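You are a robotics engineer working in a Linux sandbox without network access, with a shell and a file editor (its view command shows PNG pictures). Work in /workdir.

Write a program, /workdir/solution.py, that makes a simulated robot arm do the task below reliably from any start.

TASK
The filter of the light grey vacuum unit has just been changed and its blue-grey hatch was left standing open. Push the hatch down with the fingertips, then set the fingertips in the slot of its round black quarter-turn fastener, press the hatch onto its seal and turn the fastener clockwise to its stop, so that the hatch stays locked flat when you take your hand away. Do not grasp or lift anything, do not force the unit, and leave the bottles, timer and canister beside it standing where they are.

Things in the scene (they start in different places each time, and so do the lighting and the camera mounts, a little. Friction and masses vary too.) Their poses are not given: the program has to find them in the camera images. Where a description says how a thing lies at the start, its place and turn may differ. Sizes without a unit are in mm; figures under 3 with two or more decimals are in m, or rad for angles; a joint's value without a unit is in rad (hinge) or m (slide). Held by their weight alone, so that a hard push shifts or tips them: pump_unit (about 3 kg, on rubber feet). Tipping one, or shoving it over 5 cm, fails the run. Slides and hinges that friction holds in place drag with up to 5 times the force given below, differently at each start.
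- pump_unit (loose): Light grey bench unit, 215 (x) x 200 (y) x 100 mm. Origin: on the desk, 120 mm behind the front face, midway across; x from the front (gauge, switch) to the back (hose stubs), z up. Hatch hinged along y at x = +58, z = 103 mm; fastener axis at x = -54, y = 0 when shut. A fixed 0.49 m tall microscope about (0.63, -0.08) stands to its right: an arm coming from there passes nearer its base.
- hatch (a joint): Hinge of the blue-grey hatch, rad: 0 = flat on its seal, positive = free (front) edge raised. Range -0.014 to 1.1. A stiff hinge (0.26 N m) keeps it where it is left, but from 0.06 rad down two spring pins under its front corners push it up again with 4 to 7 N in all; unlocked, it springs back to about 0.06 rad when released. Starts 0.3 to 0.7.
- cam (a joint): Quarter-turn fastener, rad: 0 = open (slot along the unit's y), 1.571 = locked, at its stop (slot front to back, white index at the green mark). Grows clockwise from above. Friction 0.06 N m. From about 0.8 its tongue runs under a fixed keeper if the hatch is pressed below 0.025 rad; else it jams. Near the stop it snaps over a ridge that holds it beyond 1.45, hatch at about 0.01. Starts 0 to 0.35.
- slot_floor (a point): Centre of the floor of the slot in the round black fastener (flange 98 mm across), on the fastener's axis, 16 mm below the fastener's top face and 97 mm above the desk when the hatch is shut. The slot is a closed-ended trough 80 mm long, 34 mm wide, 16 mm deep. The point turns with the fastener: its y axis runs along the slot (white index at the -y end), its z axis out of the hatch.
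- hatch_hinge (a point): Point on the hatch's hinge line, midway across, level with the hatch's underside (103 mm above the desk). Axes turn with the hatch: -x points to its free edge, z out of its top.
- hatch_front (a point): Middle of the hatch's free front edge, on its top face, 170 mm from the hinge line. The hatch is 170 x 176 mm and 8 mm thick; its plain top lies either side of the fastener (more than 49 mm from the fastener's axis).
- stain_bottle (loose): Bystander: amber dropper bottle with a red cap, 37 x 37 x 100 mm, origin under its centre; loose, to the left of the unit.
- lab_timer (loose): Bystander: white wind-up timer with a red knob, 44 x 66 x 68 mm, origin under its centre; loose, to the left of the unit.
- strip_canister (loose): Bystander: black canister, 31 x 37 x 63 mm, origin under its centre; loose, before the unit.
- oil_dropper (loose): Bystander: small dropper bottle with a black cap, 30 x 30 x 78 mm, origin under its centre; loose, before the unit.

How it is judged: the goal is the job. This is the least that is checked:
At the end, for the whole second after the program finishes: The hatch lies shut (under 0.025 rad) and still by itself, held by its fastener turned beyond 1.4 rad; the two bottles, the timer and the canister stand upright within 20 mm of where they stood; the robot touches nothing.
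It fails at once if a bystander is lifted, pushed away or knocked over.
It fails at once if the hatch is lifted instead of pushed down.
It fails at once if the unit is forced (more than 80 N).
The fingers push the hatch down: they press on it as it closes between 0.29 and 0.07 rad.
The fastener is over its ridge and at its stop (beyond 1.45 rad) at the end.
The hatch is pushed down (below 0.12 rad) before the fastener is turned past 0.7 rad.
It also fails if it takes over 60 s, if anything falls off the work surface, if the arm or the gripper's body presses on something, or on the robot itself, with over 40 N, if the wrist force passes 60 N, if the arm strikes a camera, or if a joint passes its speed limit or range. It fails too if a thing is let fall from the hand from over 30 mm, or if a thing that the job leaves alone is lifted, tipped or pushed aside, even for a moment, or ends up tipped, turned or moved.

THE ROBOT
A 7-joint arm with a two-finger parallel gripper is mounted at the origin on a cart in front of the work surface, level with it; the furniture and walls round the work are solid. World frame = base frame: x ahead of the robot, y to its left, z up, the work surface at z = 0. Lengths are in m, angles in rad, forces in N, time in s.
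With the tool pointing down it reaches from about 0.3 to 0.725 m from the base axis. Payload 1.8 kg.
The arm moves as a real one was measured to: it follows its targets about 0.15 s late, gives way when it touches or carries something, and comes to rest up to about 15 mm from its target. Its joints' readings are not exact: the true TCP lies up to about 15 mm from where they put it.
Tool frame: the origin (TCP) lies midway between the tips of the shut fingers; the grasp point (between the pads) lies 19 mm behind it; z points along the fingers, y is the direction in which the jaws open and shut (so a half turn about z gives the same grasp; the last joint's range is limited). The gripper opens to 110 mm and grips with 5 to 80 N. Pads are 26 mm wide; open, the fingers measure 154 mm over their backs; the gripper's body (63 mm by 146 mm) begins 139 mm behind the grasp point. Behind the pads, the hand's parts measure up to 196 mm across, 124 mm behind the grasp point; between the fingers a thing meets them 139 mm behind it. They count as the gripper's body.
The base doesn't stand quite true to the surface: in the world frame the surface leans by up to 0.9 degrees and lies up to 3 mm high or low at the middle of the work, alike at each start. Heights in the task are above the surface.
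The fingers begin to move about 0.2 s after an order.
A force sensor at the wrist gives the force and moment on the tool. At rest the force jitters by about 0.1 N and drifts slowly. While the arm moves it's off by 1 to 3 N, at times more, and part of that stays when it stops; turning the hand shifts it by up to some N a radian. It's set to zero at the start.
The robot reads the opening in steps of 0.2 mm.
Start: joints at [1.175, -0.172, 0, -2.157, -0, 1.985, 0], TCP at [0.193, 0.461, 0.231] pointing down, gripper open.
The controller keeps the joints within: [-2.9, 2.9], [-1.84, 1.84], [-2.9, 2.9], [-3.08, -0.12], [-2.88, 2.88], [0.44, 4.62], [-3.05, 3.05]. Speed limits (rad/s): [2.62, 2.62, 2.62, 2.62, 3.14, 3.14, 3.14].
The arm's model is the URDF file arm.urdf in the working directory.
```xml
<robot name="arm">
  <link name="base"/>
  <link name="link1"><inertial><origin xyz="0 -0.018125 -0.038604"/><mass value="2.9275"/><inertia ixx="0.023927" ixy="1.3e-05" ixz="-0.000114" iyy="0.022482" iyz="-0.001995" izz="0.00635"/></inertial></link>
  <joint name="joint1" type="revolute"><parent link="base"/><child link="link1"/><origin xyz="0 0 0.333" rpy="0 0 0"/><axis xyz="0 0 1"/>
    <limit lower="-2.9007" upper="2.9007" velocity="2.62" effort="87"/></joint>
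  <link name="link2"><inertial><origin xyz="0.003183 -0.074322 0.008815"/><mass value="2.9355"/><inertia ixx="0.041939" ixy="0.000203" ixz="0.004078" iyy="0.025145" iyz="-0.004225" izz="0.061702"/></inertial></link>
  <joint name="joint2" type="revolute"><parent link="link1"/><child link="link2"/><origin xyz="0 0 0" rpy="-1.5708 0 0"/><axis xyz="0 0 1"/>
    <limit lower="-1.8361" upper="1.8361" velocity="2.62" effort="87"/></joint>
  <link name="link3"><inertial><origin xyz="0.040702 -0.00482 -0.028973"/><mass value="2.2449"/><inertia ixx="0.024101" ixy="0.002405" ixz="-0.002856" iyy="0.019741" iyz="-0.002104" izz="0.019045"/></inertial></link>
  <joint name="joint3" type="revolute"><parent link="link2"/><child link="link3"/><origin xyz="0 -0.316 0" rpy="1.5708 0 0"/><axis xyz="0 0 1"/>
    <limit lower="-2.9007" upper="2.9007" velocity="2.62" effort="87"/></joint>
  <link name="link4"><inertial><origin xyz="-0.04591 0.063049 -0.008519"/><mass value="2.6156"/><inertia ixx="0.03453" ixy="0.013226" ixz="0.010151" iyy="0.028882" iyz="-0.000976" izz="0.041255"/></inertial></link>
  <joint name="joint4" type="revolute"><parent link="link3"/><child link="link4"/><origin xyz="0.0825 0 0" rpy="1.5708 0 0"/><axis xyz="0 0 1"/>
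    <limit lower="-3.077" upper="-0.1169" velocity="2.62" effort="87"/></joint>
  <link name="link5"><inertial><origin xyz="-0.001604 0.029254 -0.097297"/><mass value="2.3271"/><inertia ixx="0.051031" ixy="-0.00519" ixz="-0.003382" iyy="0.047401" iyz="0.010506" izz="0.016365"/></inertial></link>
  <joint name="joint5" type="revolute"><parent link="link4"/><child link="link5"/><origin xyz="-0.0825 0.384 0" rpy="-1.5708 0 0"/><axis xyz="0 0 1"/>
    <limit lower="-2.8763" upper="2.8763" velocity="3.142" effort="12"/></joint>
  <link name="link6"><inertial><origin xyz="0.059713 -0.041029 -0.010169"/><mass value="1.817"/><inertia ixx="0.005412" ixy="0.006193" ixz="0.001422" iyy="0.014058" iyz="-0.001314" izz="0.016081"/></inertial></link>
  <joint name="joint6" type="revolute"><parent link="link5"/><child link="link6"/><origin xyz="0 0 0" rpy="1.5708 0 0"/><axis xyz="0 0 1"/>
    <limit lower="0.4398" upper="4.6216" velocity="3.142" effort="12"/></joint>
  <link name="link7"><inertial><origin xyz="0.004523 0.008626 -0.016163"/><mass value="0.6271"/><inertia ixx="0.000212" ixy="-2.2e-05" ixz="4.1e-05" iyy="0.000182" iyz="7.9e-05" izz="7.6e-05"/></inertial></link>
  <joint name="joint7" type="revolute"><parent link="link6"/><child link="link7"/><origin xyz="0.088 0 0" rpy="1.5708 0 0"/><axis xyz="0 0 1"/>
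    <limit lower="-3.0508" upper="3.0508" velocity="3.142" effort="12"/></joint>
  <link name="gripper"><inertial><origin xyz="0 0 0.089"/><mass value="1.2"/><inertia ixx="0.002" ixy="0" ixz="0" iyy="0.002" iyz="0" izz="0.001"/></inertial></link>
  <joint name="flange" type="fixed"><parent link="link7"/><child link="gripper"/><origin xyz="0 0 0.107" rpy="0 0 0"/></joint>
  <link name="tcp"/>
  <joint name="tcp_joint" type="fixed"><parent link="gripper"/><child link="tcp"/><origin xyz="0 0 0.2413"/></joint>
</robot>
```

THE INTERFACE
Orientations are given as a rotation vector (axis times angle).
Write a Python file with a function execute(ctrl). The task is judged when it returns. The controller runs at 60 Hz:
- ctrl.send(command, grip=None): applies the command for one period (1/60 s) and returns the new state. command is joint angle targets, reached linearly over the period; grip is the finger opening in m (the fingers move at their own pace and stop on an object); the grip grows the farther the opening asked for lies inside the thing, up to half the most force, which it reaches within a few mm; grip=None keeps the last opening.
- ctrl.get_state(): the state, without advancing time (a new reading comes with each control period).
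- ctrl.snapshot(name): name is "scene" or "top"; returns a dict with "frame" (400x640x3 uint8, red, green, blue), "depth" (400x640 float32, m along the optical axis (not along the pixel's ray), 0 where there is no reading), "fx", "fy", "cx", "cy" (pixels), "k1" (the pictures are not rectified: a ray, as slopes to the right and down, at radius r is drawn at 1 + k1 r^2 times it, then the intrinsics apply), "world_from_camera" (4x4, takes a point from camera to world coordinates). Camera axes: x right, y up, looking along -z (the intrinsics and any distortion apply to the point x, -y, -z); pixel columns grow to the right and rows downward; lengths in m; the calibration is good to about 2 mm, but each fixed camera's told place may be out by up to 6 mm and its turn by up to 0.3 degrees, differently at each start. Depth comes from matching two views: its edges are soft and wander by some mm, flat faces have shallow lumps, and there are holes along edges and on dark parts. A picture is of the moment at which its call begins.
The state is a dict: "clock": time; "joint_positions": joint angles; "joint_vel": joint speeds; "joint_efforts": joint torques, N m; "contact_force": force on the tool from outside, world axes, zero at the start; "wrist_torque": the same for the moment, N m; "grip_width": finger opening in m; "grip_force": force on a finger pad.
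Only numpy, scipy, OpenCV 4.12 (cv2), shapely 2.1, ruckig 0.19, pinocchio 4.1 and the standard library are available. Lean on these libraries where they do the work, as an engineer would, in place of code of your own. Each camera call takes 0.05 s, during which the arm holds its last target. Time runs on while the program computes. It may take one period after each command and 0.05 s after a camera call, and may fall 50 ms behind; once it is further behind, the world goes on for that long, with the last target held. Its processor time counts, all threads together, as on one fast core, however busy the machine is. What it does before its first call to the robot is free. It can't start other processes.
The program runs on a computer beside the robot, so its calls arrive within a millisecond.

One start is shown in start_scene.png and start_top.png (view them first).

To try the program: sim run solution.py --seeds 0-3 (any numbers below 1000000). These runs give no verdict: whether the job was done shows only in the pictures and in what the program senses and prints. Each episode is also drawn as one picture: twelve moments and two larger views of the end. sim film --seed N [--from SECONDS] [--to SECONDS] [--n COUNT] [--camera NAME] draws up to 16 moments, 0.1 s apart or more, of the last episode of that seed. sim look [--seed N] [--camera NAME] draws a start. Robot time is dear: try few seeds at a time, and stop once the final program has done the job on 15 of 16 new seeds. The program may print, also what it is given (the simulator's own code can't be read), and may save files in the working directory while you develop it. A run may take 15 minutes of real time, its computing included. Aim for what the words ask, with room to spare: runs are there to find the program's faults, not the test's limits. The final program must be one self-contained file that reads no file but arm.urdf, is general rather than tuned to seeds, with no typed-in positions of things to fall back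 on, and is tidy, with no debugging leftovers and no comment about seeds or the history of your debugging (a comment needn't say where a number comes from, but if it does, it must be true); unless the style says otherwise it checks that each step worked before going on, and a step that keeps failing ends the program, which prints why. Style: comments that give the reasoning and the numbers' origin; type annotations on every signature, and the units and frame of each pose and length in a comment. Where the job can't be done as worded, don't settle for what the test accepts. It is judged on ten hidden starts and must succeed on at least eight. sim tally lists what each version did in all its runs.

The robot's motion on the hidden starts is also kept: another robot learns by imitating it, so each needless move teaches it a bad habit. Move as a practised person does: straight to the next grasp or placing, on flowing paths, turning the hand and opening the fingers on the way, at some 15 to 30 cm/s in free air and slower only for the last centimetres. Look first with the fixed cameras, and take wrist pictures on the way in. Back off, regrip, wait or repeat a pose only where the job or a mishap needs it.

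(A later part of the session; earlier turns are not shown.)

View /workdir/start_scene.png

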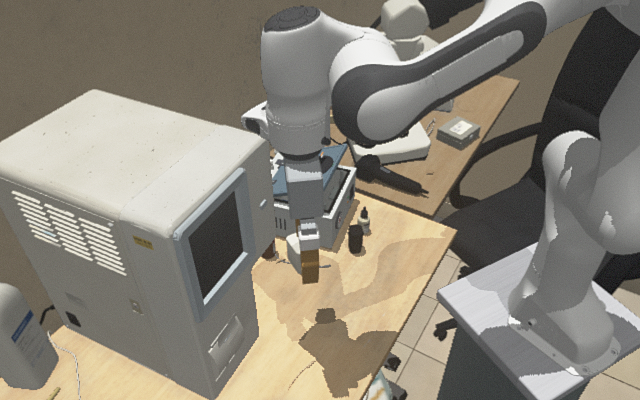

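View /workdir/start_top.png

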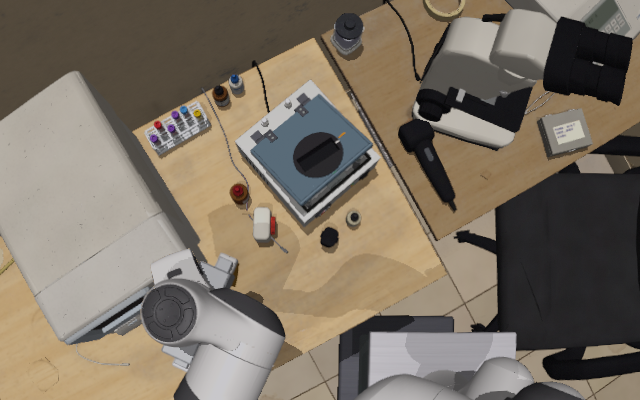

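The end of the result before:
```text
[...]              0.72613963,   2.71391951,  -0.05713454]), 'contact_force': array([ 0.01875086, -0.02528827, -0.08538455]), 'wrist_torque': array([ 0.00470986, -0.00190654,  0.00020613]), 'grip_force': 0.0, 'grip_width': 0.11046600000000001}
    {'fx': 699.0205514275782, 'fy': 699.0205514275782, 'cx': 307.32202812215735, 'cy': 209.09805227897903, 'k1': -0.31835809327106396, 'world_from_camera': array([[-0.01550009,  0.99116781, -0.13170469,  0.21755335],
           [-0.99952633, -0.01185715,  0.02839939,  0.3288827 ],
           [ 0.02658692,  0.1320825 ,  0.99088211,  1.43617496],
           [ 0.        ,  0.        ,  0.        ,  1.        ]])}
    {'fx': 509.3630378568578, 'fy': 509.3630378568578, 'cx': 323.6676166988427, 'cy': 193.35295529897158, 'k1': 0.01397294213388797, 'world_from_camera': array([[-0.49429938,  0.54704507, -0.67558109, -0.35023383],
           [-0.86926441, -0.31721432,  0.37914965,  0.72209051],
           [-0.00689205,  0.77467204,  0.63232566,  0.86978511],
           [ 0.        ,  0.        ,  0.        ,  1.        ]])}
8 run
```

```bash
cd /workdir; cat > viz.py <<'E'
import pickle,numpy as np,cv2
H="de38e6 e125a9 2dc78b 39d32b fc9c43 0765c2 593742 1476f3".split()
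D=[pickle.load(open(f'data/g_{h}.pkl','rb')) for h in H]
def cloud(s):
    v,u=np.mgrid[:400,:640]
    xd=(u-s['cx'])/s['fx'];yd=(v-s['cy'])/s['fy']
    x,y=xd.copy(),yd.copy()
    for _ in range(10):
        f=1+s['k1']*(x*x+y*y);x=xd/f;y=yd/f
    z=s['depth'];P=np.stack([x*z,-y*z,-z],-1)
    T=s['world_from_camera'];return P@T[:3,:3].T+T[:3,3]
if __name__=='__main__':
    rows=[];r2=[]
    for d in D:
        s=d['top'];P=cloud(s)
        z=np.clip(P[...,2]/0.25*255,0,255).astype(np.uint8)
        c=cv2.applyColorMap(z,cv2.COLORMAP_TURBO);c[s['depth']==0]=0
        rows.append(cv2.resize(s['frame'][50:270,200:420,::-1],None,fx=2.2,fy=2.2,interpolation=cv2.INTER_CUBIC))
        r2.append(cv2.resize(c[50:270,200:420],None,fx=2.2,fy=2.2,interpolation=cv2.INTER_NEAREST))
    cv2.imwrite('a.png',np.vstack([np.hstack(rows[:4]),np.hstack(rows[4:])]))
    cv2.imwrite('b.png',np.vstack([np.hstack(r2[:4]),np.hstack(r2[4:])]))
E
python viz.py; ls pics
```

View /workdir/a.png

View /workdir/b.png

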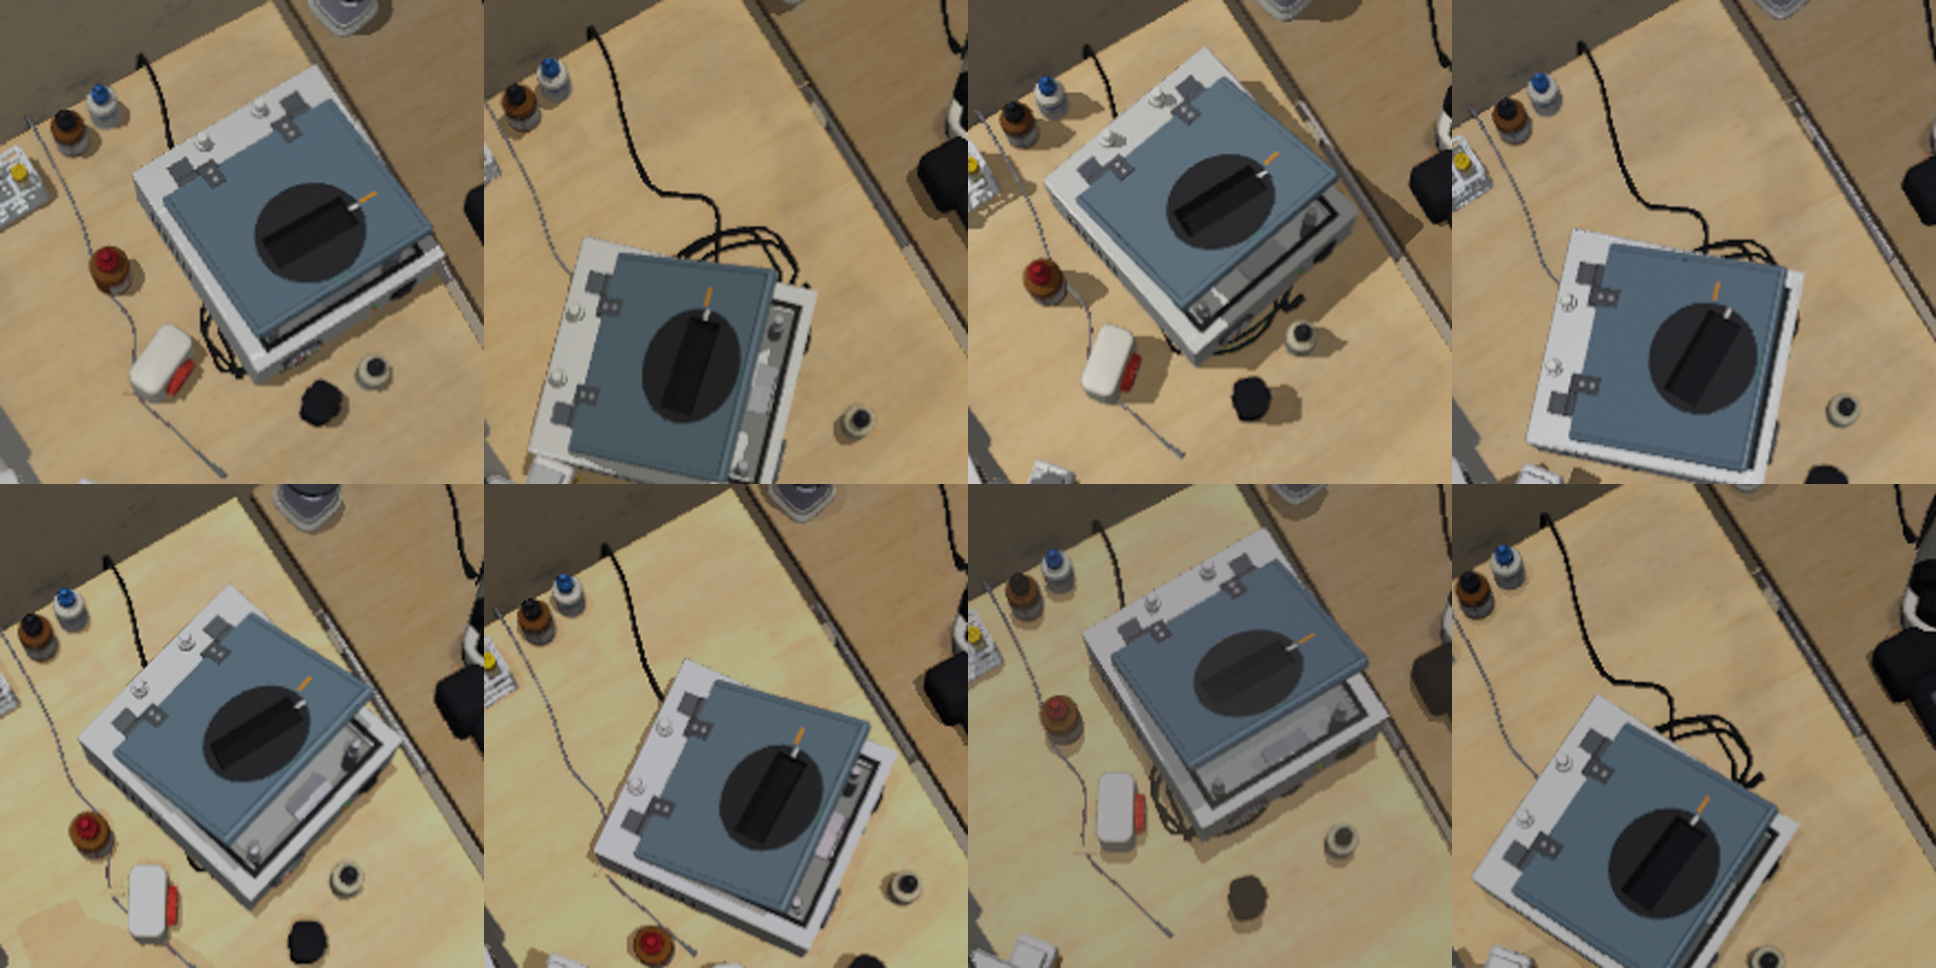

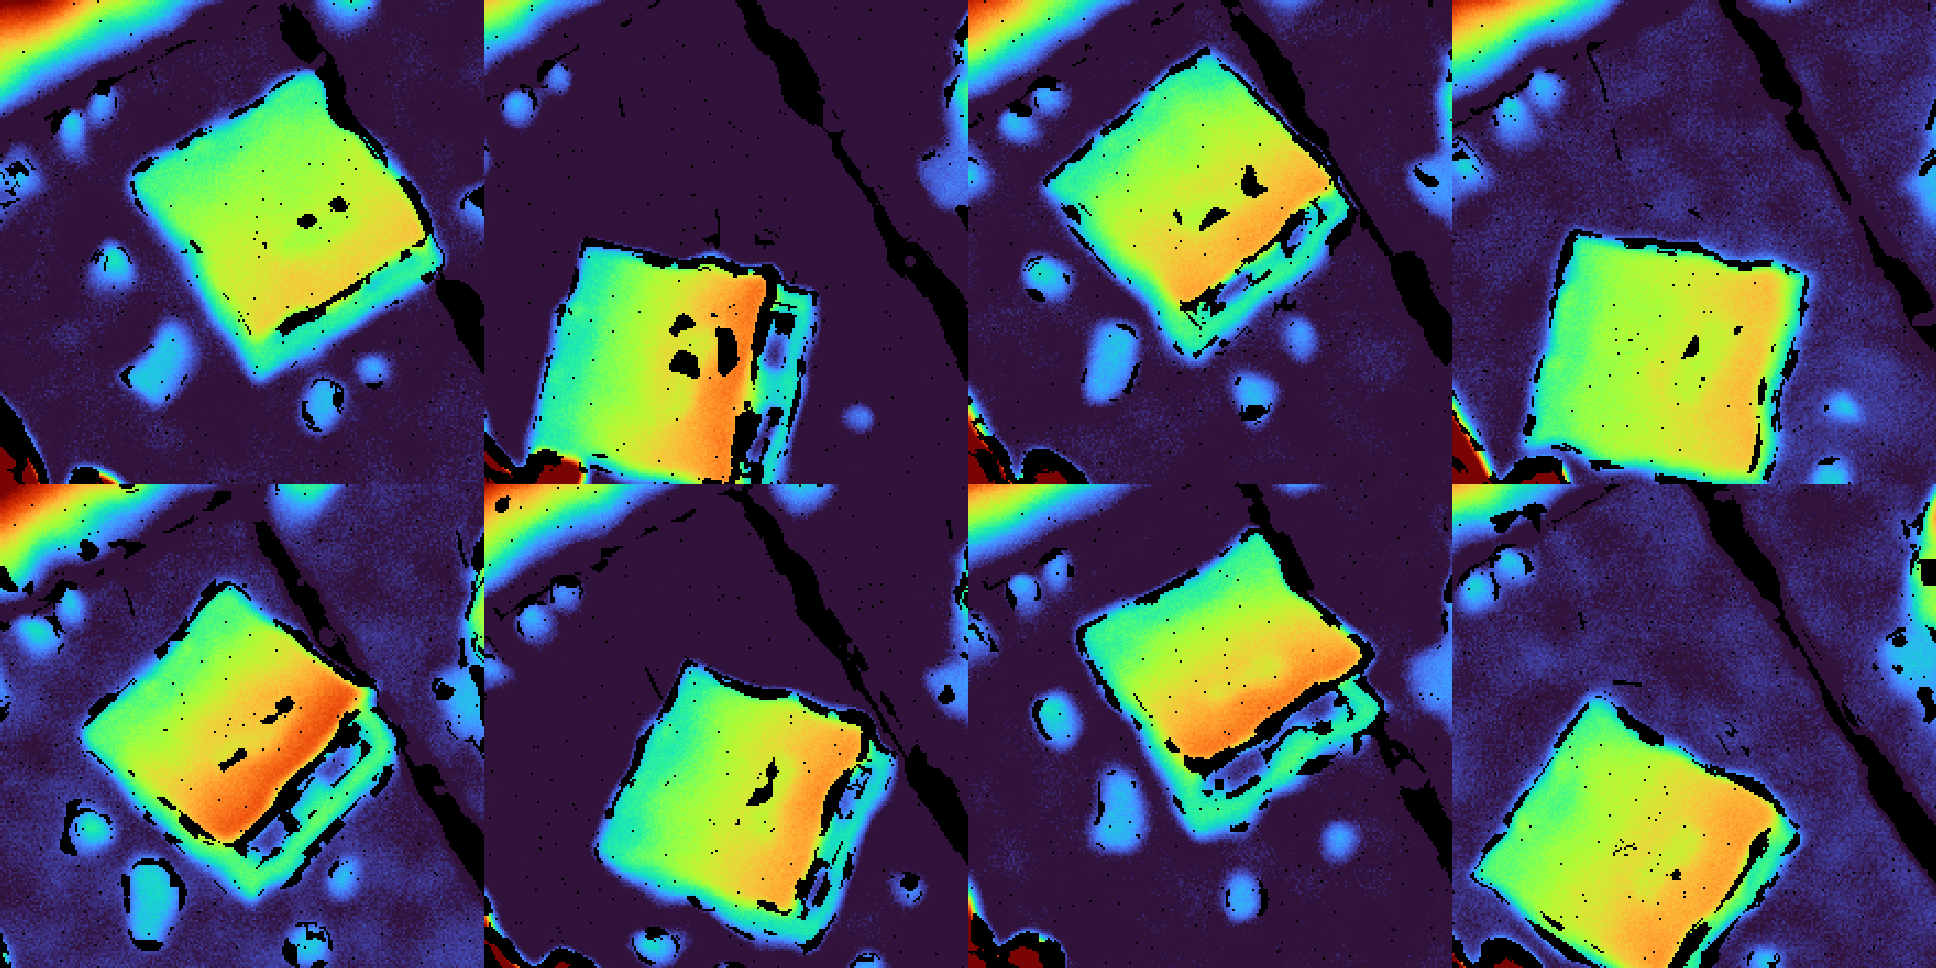

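```bash
cd /workdir; cat > v2.py <<'E'
from viz import *
rows=[cv2.resize(d['scene']['frame'][100:310,220:430,::-1],None,fx=2.3,fy=2.3,interpolation=cv2.INTER_CUBIC) for d in D]
cv2.imwrite('a.png',np.vstack([np.hstack(rows[:4]),np.hstack(rows[4:])]))
# height map
P=np.concatenate([cloud(D[0][n])[D[0][n]['depth']>0] for n in('top','scene')])
img=np.zeros((700,800))
i=((1.1-P[:,0])/0.002).astype(int);j=((1.0-P[:,1])/0.002).astype(int)
ok=(i>=0)&(i<700)&(j>=0)&(j<800)
np.maximum.at(img,(i[ok],j[ok]),P[ok,2]+0.05)
img=cv2.dilate(img,np.ones((2,2)))
c=cv2.applyColorMap(np.clip(img/0.65*255,0,255).astype(np.uint8),cv2.COLORMAP_TURBO)
for x in np.arange(-0.2,1.1,0.1):
    cv2.line(c,(0,int((1.1-x)/.002)),(800,int((1.1-x)/.002)),(120,120,120));cv2.putText(c,'%.1f'%x,(0,int((1.1-x)/.002)),0,.4,(255,255,255))
for y in np.arange(-0.5,1.,0.1):
    cv2.line(c,(int((1-y)/.002),0),(int((1-y)/.002),700),(120,120,120));cv2.putText(c,'%.1f'%y,(int((1-y)/.002),12),0,.4,(255,255,255))
cv2.imwrite('b.png',c)
E
python v2.py; sim look --seed 1 --camera foo; ls pics
```

View /workdir/a.png

View /workdir/b.png

```text
refused: cameras: scene, top
```

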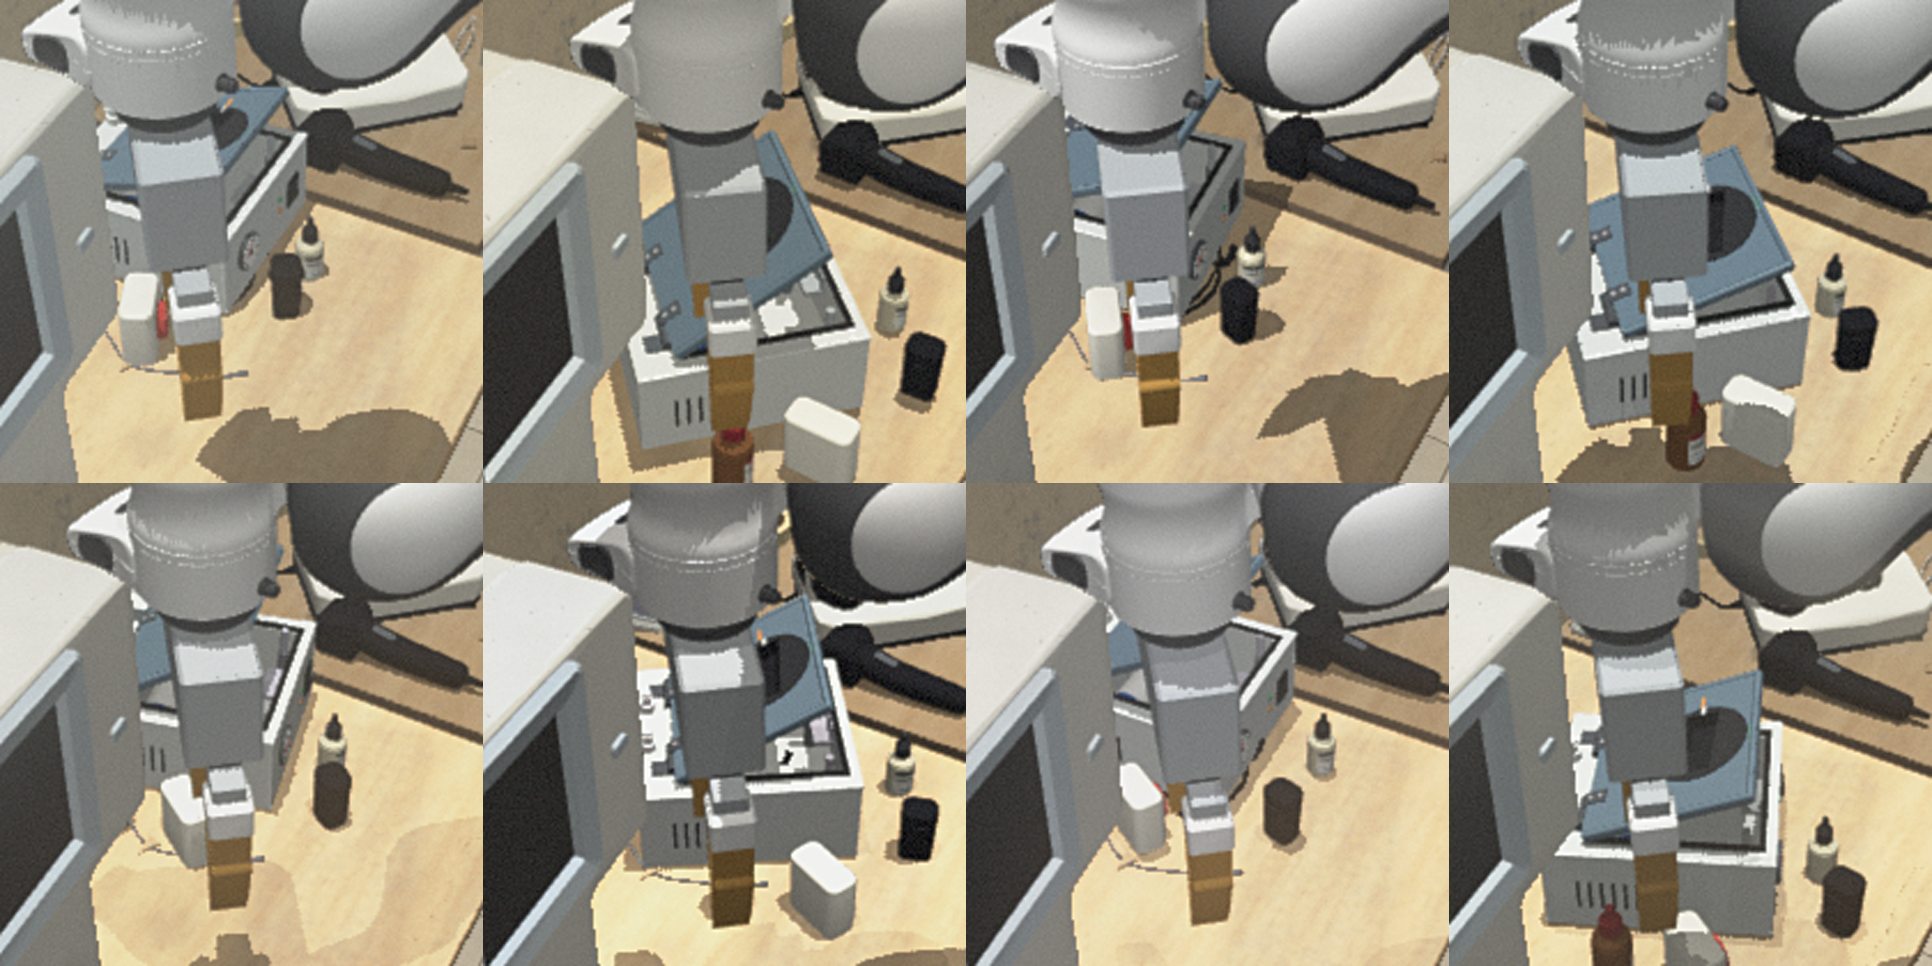

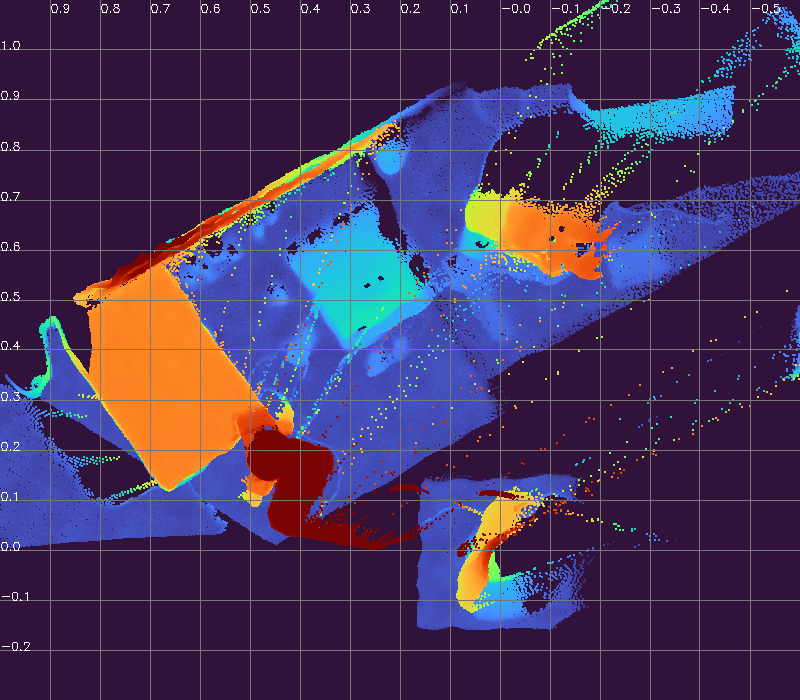

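```bash
cd /workdir; cat > v3.py <<'E'
from viz import *
P=np.concatenate([cloud(d[n])[d[n]['depth']>0] for d in D[:3] for n in('top','scene')])
out=[]
for lo,hi in((0.15,0.3),(0.3,0.40),(0.40,0.47),(0.47,0.6)):
    Q=P[(P[:,2]>lo)&(P[:,2]<hi)]
    img=np.zeros((480,480,3),np.uint8)
    i=((0.8-Q[:,0])/0.0017).astype(int);j=((0.8-Q[:,1])/0.0017).astype(int)
    ok=(i>=0)&(i<480)&(j>=0)&(j<480)
    img[i[ok],j[ok]]=255
    for x in np.arange(0,.8,0.1):
        k=int((0.8-x)/.0017)
        cv2.line(img,(0,k),(480,k),(0,120,0));cv2.putText(img,'%.1f'%x,(0,k),0,.4,(0,255,255))
        cv2.line(img,(k,0),(k,480),(0,120,0));cv2.putText(img,'%.1f'%x,(k,12),0,.4,(0,255,255))
    out.append(img)
cv2.imwrite('a.png',np.hstack(out))
for d in D:
    s=d['top'];P=cloud(s);hsv=cv2.cvtColor(s['frame'],cv2.COLOR_RGB2HSV)
    m=(hsv[...,0]>90)&(hsv[...,0]<115)&(hsv[...,1]>45)&(hsv[...,2]>50)
    n,l,st,c=cv2.connectedComponentsWithStats(m.astype(np.uint8));k=1+np.argmax(st[1:,4])
    print(np.sort(st[1:,4])[-3:],np.percentile(hsv[l==k],[2,50,98],axis=0).T.tolist())
    m=(hsv[...,0]>10)&(hsv[...,0]<35)&(hsv[...,1]>60)&(np.abs(P[...,2])<.03)&(np.hypot(P[...,0]-.45,P[...,1]-.32)<.25)
    Q=P[m];A=np.c_[Q[:,:2]-[.45,.3],np.ones(len(Q))]
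    w=np.linalg.lstsq(A,Q[:,2],rcond=None)[0];r=A@w-Q[:,2];k=abs(r)<.005;w=np.linalg.lstsq(A[k],Q[k,2],rcond=None)[0]
    print('  desk',w.round(4),r[k].std(), 'repeat',np.std((d['top2']['depth']-s['depth'])[m&(d['top2']['depth']>0)]))
    s=d['scene'];P=cloud(s);hsv=cv2.cvtColor(s['frame'],cv2.COLOR_RGB2HSV)
    m=(hsv[...,0]>10)&(hsv[...,0]<35)&(hsv[...,1]>60)&(np.abs(P[...,2])<.03)&(np.hypot(P[...,0]-.3,P[...,1]-.32)<.25)
    Q=P[m];A=np.c_[Q[:,:2]-[.45,.3],np.ones(len(Q))]
    w=np.linalg.lstsq(A,Q[:,2],rcond=None)[0];r=A@w-Q[:,2];k=abs(r)<.005;w=np.linalg.lstsq(A[k],Q[k,2],rcond=None)[0]
    print('  desk sc',w.round(4),r[k].std())
E
python v3.py
```

View /workdir/a.png

```text
[  54   63 5107] [[102.0, 103.0, 104.0], [58.0, 67.0, 69.0], [76.0, 114.0, 115.0]]
  desk [-0.0018 -0.002   0.    ] 0.002627831784524751 repeat 0.0058896355
  desk sc [-0.0028  0.0075  0.0012] 0.002402529742163665
[  54   59 5002] [[99.0, 101.0, 102.0], [51.0, 58.0, 61.0], [77.0, 96.0, 112.0]]
  desk [-0.0214  0.009  -0.0112] 0.002680716258376381 repeat 0.006416969
  desk sc [ 0.0037  0.0021 -0.0001] 0.002414801484662952
[  50   60 4613] [[101.0, 102.0, 104.0], [54.0, 62.0, 66.0], [67.0, 122.0, 124.0]]
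  desk [-0.0017  0.0067 -0.0016] 0.0026623072447060584 repeat 0.006455142
  desk sc [ 0.0066  0.0086 -0.0065] 0.00245449755462996
[  54   60 5599] [[103.0, 103.0, 105.0], [54.0, 70.0, 73.0], [69.0, 113.0, 117.03999999999996]]
  desk [-0.0156 -0.0035  0.006 ] 0.002679516623047873 repeat 0.0061762347
  desk sc [ 0.0037 -0.0042  0.0036] 0.0023989506424554707
[  51   57 4596] [[101.0, 102.0, 103.0], [56.0, 69.0, 71.0], [84.9, 118.0, 133.0]]
  desk [-0.0079  0.0016  0.0067] 0.002650198034864456 repeat 0.005657698
  desk sc [-0.0051  0.0023  0.002 ] 0.0023581389416355973
[  49   54 4883] [[101.0, 103.0, 104.0], [53.64, 61.0, 64.0], [81.0, 109.0, 124.0]]
  desk [-0.0155  0.0045 -0.0099] 0.0026616514443230824 repeat 0.0064711166
  desk sc [-0.0049 -0.0031  0.0004] 0.0023800822230709224
[  55   57 4137] [[103.0, 104.0, 106.0], [51.0, 61.0, 64.0], [79.0, 104.0, 115.0]]
  desk [ 0.0055 -0.0008 -0.0024] 0.0026462149396229745 repeat 0.006249071
  desk sc [0.0041 0.0057 0.0005] 0.002395414905855007
[  54   60 5648] [[102.0, 103.0, 104.0], [58.0, 70.0, 74.0], [71.0, 106.0, 112.0]]
  desk [-0.0099  0.0019  0.0064] 0.002657011118849634 repeat 0.005779615
  desk sc [ 0.0058  0.0017 -0.0025] 0.0023662971105755663
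```

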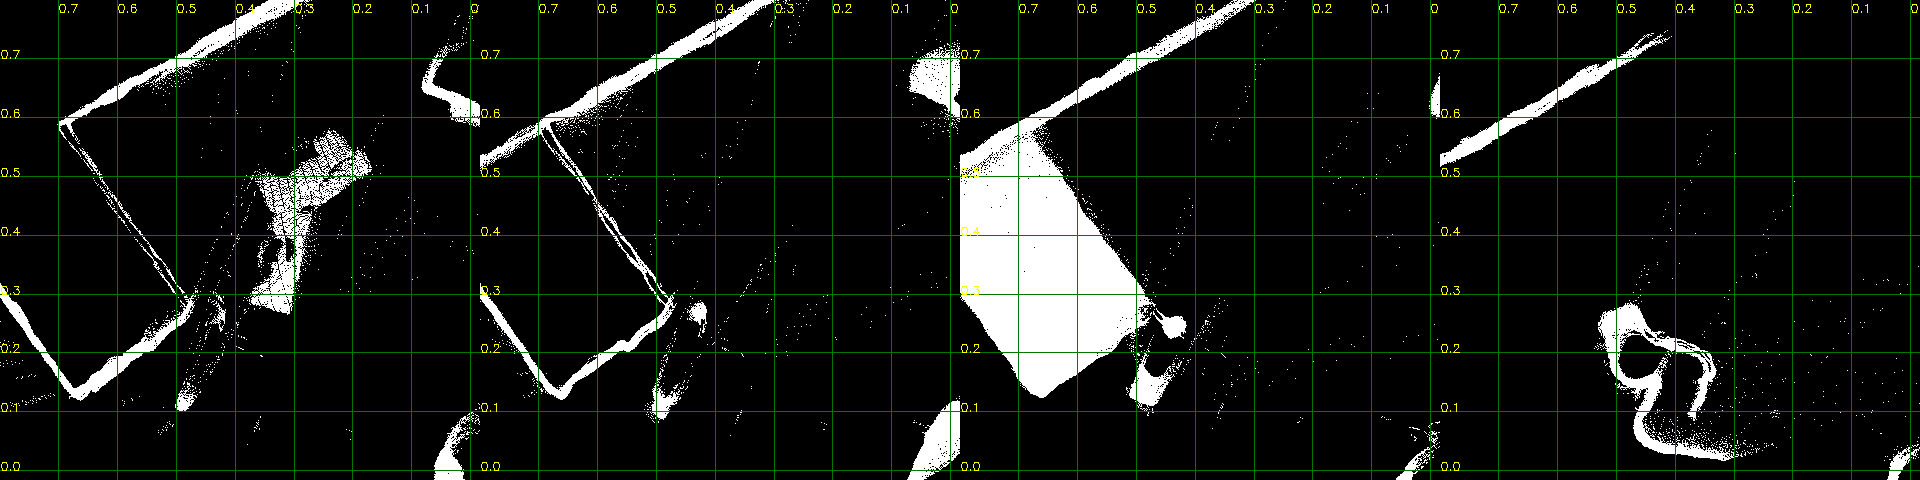

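```bash
cd /workdir; cat > lib.py <<'E'
import numpy as np, cv2, pinocchio as pin
from scipy.optimize import least_squares
from scipy.spatial.transform import Rotation
HINGE=np.array([.058,0,.103]);HL,HW,HT=.170,.176,.008;AX=.112;FR=.049;FT=.010
def Rz(a): c,s=np.cos(a),np.sin(a);return np.array([[c,-s,0],[s,c,0],[0,0,1.]])
def Ry(a): c,s=np.cos(a),np.sin(a);return np.array([[c,0,s],[0,1,0],[-s,0,c]])
class View:
    def __init__(s,d):
        s.rgb=d['frame'];s.depth=d['depth'];T=d['world_from_camera']
        s.R=T[:3,:3]*[1,-1,-1];s.eye=T[:3,3]
        s.K=np.array([[d['fx'],0,d['cx']],[0,d['fy'],d['cy']],[0,0,1]]);s.dist=np.array([d['k1'],0,0,0])
    def rays(s,px):
        n=cv2.undistortPointsIter(np.asarray(px,float).reshape(-1,1,2),s.K,s.dist,None,None,(cv2.TERM_CRITERIA_COUNT,15,0)).reshape(-1,2)
        return np.c_[n,np.ones(len(n))]@s.R.T
    def project(s,P):
        c=(np.reshape(P,(-1,3))-s.eye)@s.R;n=c[:,:2]/c[:,2:]
        n=n*(1+s.dist[0]*(n**2).sum(1,keepdims=True))
        return n*s.K.diagonal()[:2]+s.K[:2,2]
    def points(s,mask):
        v,u=np.nonzero(mask&(s.depth>0));return s.eye+s.rays(np.c_[u,v])*s.depth[v,u,None]
def hframe(p):
    x,y,yaw,th=p[:4];return np.array([x,y,HINGE[2]]),Rz(yaw)@Ry(th)
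def blue(rgb):
    h=cv2.cvtColor(rgb,cv2.COLOR_RGB2HSV)
    return (h[...,0]>90)&(h[...,0]<115)&(h[...,1]>35)&(h[...,2]>50)
def hit(view,rays,p,h):
    o,R=hframe(p);e=(view.eye-o)@R;d=rays@R
    return e[:2]+d[:,:2]*((h-e[2])/d[:,2:])
def find(view):
    m=blue(view.rgb)
    n,l,st,c=cv2.connectedComponentsWithStats(m.astype(np.uint8));k=1+np.argmax(st[1:,4]);m=l==k
    P=view.points(cv2.erode(m.astype(np.uint8),np.ones((7,7)))>0)
    c=P.mean(0);nrm=np.linalg.svd(P-c,full_matrices=False)[2][2];nrm*=np.sign(nrm[2])
    yaw=np.arctan2(nrm[1],nrm[0]);th=np.arccos(nrm[2])
    o=c+Rz(yaw)@Ry(th)@[.075,0,-HT]
    p0=np.array([o[0],o[1],yaw,th])
    cs,_=cv2.findContours(m.astype(np.uint8),cv2.RETR_LIST,cv2.CHAIN_APPROX_NONE)
    # edge midpoints
    v,u=np.nonzero(m[:,1:]!=m[:,:-1]);a=np.c_[u+.5,v]
    v,u=np.nonzero(m[1:]!=m[:-1]);px=np.r_[a,np.c_[u,v+.5]]
    rays=view.rays(px)
    def box(q): return np.max(np.abs(q+[HL/2,0])-[HL/2,HW/2],1)
    def res(p):
        b=np.minimum(box(hit(view,rays,p,HT)),box(hit(view,rays,p,0)))
        d=np.linalg.norm(hit(view,rays,p,FT-.001)+[AX,0],axis=1)-FR
        return np.where(abs(b)<abs(d),b,d)
    p=p0
    for sc in(.006,.0015): r=least_squares(res,p,loss='cauchy',f_scale=sc,x_scale=[1,1,10,10]);p=r.x
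    # index
    ang=np.arange(-.3,1.9,.01);rad=np.linspace(.041,.048,5)
    o,R=hframe(p)
    L=np.stack([-AX-np.outer(np.sin(ang),rad),-np.outer(np.cos(ang),rad),np.full((len(ang),5),FT)],-1)
    uv=view.project(L.reshape(-1,3)@R.T+o).astype(np.float32).reshape(len(ang),5,2)
    w=cv2.remap(view.rgb.min(2).astype(np.float32),uv[...,0],uv[...,1],cv2.INTER_LINEAR).mean(1)
    w=np.maximum(w-(w.max()+np.median(w))/2,0);cam=(w@ang)/w.sum()
    return p,cam,p0,np.mean(abs(r.fun)<.002),c[2]-(o+R@[-.075,0,HT])[2]
def draw(view,p,cam,k=4,half=70):
    o,R=hframe(p);c=view.project(o+R@[-.085,0,0])[0].astype(int)-half
    img=cv2.resize(view.rgb[c[1]:c[1]+2*half,c[0]:c[0]+2*half,::-1],None,fx=k,fy=k,interpolation=cv2.INTER_CUBIC)
    def poly(L):
        uv=(view.project(np.array(L)@R.T+o)-c+.5)*k-.5
        cv2.polylines(img,[np.round(uv*16).astype(np.int32)],True,(0,255,255),1,cv2.LINE_AA,4)
    poly([[0,-.088,HT],[0,.088,HT],[-HL,.088,HT],[-HL,-.088,HT]])
    a=np.linspace(0,6.28,40);poly(np.c_[-AX+FR*np.cos(a),FR*np.sin(a),a*0+FT])
    poly(np.array([[.017,.04,0],[-.017,.04,0],[-.017,-.04,0],[.017,-.04,0]])@Rz(-cam).T+[-AX,0,FT])
    return img
E
cat > v4.py <<'E'
from viz import D
from lib import *
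import time
o=[]
for d in D:
    v=View(d['top']);t=time.time();p,cam,p0,inl,dz=find(v);t=time.time()-t
    p2,cam2,*_=find(View(d['top2']))
    O,R=hframe([*p[:3],0])
    print(p.round(3),(p0-p).round(3),round(cam,3),round(cam2-cam,3),(p2-p).round(4),round(inl,2),round(dz,3),round(t,3),(O+R@[-AX,0,0]).round(3));o.append(draw(v,p,cam,k=3.4,half=70))
cv2.imwrite('a.png',np.vstack([np.hstack(o[:4]),np.hstack(o[4:])]))
E
python v4.py
```

View /workdir/a.png

```text
[0.599 0.318 0.563 0.379] [-0.003  0.003  0.006 -0.065] 0.033 0.001 [ 0.     -0.     -0.0004  0.0005] 0.81 -0.005 0.079 [0.505 0.258 0.103]
[0.384 0.416 1.31  0.649] [-0.002  0.    -0.025 -0.075] 0.098 -0.0 [ 0.      0.      0.0002 -0.0002] 0.81 -0.01 0.111 [0.355 0.308 0.103]
[0.598 0.357 0.686 0.491] [-0.001  0.001 -0.045 -0.071] 0.181 0.001 [ 0.      0.      0.0002 -0.0002] 0.81 -0.004 0.066 [0.512 0.287 0.103]
[0.407 0.4   1.355 0.394] [-0.005  0.002  0.029 -0.1  ] 0.35 -0.001 [ 0.      0.      0.     -0.0009] 0.81 -0.001 0.043 [0.383 0.291 0.103]
[0.556 0.346 0.781 0.634] [-0.007  0.001  0.006 -0.038] 0.342 0.0 [-0.      0.      0.0002  0.0001] 0.83 0.003 0.045 [0.477 0.267 0.103]
[0.468 0.347 1.117 0.586] [-0.003  0.003  0.018 -0.107] 0.094 0.0 [-0.      0.      0.0003 -0.    ] 0.83 -0.011 0.045 [0.419 0.247 0.103]
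[0.602 0.318 0.572 0.595] [-0.002  0.001 -0.045 -0.051] 0.032 0.001 [ 0.0001  0.     -0.0003 -0.0004] 0.8 -0.004 0.042 [0.508 0.257 0.103]
[0.418 0.394 0.972 0.456] [-0.004  0.001 -0.003 -0.046] 0.05 -0.001 [ 0.     -0.     -0.0003 -0.0003] 0.76 0.003 0.045 [0.355 0.301 0.103]
```

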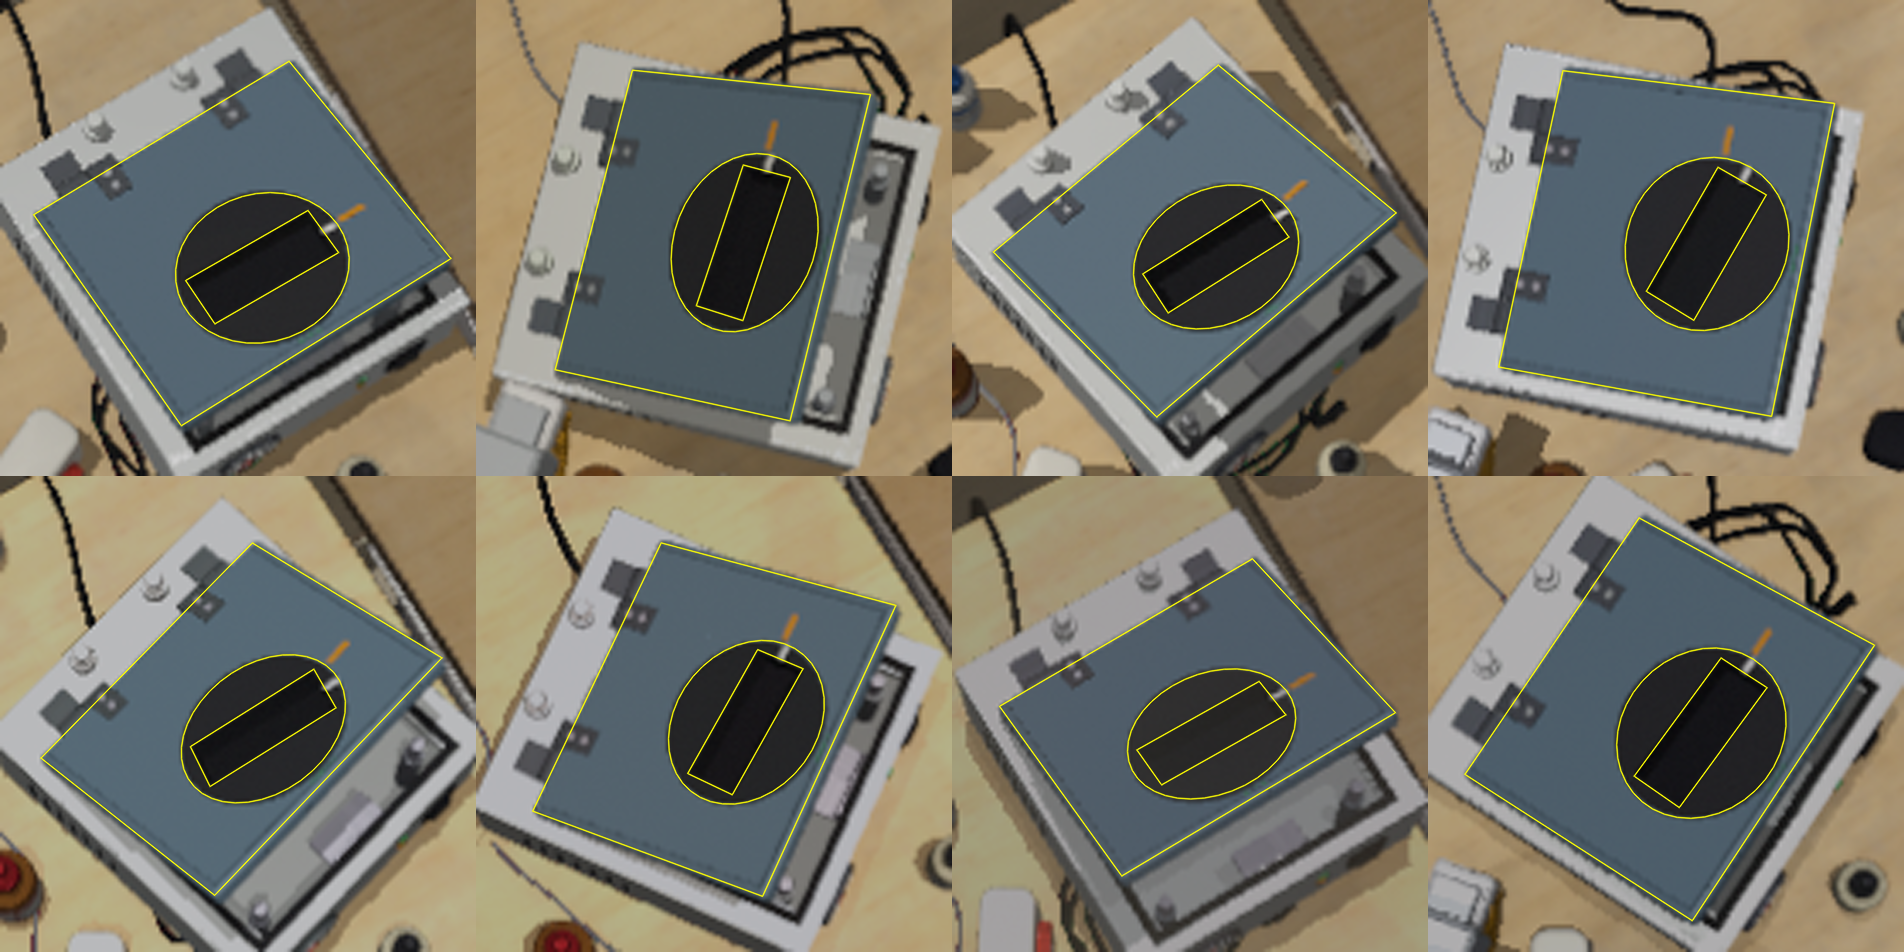

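```bash
cd /workdir; cat > arm.py <<'E'
import numpy as np, pinocchio as pin
from lib import Rz
class Arm:
    def __init__(s,ctrl):
        s.ctrl=ctrl;s.m=pin.buildModelFromUrdf('/workdir/arm.urdf');s.d=s.m.createData();s.f=s.m.getFrameId('tcp')
        s.st=ctrl.get_state();s.q=np.array([1.175,-.172,0,-2.157,0,1.985,0]);s.log=[];s.tag=0
        s.p,R=s.fk(s.q);s.yaw=np.arctan2(R[1,0],R[0,0])
    def fk(s,q):
        pin.framesForwardKinematics(s.m,s.d,np.asarray(q));M=s.d.oMf[s.f];return M.translation.copy(),M.rotation.copy()
    def go(s,p,yaw,grip=None):
        Rt=Rz(yaw)@np.diag([1,-1,-1.]);q=s.q.copy()
        for _ in range(3):
            x,R=s.fk(q);J=pin.computeFrameJacobian(s.m,s.d,q,s.f,pin.LOCAL_WORLD_ALIGNED)
            k=[0,1,3,4,5,6];q[k]+=np.linalg.solve(J[:,k],np.r_[p-x,pin.log3(Rt@R.T)])
        s.q=q;s.p=np.array(p);s.yaw=yaw;s.st=s.ctrl.send(q,grip)
        x,R=s.fk(s.st['joint_positions']);s.x=x
        s.log.append(np.r_[s.st['clock'],s.tag,p,yaw,x,pin.log3(R@Rt.T),s.st['contact_force'],s.st['wrist_torque'],s.st['grip_width'],s.st['grip_force'],q,s.st['joint_positions']])
def sm(u): return u**3*(10-15*u+6*u*u)
E
cat > exp1.py <<'E'
import sys;sys.path.insert(0,'/workdir')
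import pickle,hashlib
from lib import *
from arm import *
def execute(ctrl):
    a=Arm(ctrl);S={'top0':ctrl.snapshot('top')};h=hashlib.md5(S['top0']['world_from_camera'].tobytes()).hexdigest()[:6]
    p,cam,*_=find(View(S['top0']));print(h,p,cam)
    def H(th,L): o,R=hframe([*p[:3],th]);return o+R@L
    def snap(n):
        S['scene'+n]=ctrl.snapshot('scene');S['top'+n]=ctrl.snapshot('top');S['q'+n]=a.st
    def move(P,yaw,T,grip=None):
        P=np.array([a.p,*P]);y0=a.yaw
        for u in sm(np.linspace(0,1,int(T*60))):
            Q=P
            while len(Q)>1:Q=Q[:-1]*(1-u)+Q[1:]*u
            a.go(Q[0],y0+(yaw-y0)*u,grip)
    def hold(T,g=None):
        for _ in range(int(T*60)):a.go(a.p,a.yaw,g)
    yaw=p[2]-cam;L=np.array([-.14,.064,HT])
    A=H(p[3]+.25,L)
    move([a.p+[0,-.12,.04],A+[0,0,.05],A],yaw,2.2,0.0);a.tag=1;hold(.6);snap('1')
    F0=a.st['contact_force'].copy();a.tag=2;th=p[3]+.25
    while th>-.3 and a.st['contact_force'][2]-F0[2]<18:
        th-=(.4 if th>.1 else .12)/60;a.go(H(th,L),yaw)
    a.tag=3;hold(.5);snap('2')
    a.tag=4;B=H(.06,[-AX,0,FT+.02]);move([a.p+[0,0,.05],B+[0,0,.01],B],yaw,1.2,.03);a.tag=5;hold(.6);snap('3')
    a.tag=6;move([a.p+[0,0,.03]],np.radians(-27),1.2,0);hold(.5);snap('4')
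    S['log']=np.array(a.log);S['p']=p;S['cam']=cam
    pickle.dump(S,open(f'/workdir/data/e1_{h}.pkl','wb'))
E
sim run exp1.py --seeds 0-3; ls pics
```

```text
seed 0: ran (11.73 s)
  peaks (forces smoothed over 0.04 s; joint_speed as a share of its limit): {'wrist_N': 19.64, 'joint_speed': 0.48}
  printed:
    de38e6 [0.59933112 0.31771805 0.56319156 0.37932064] 0.03275955923784205
seed 1: ran (12.33 s)
  peaks (forces smoothed over 0.04 s; joint_speed as a share of its limit): {'wrist_N': 19.88, 'joint_speed': 0.69}
  printed:
    e125a9 [0.38413678 0.41648875 1.30967433 0.64890118] 0.09767545498213129
seed 2: ran (12.02 s)
  peaks (forces smoothed over 0.04 s; joint_speed as a share of its limit): {'wrist_N': 19.67, 'joint_speed': 0.46}
  printed:
    2dc78b [0.59820011 0.35748844 0.68599584 0.49058149] 0.18060096591438032
seed 3: ran (11.67 s)
  peaks (forces smoothed over 0.04 s; joint_speed as a share of its limit): {'wrist_N': 20.27, 'joint_speed': 0.69}
  printed:
    39d32b [0.40703174 0.40006441 1.35491108 0.39394244] 0.3503653502947145
seed 0 drawn, picture: /workdir/pics/film_12_0.png
seed 1 drawn, picture: /workdir/pics/film_12_1.png
seed 2 drawn, picture: /workdir/pics/film_12_2.png
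seed 3 drawn, picture: /workdir/pics/film_12_3.png
4 run
film_12_0.png
film_12_1.png
film_12_2.png
film_12_3.png
```

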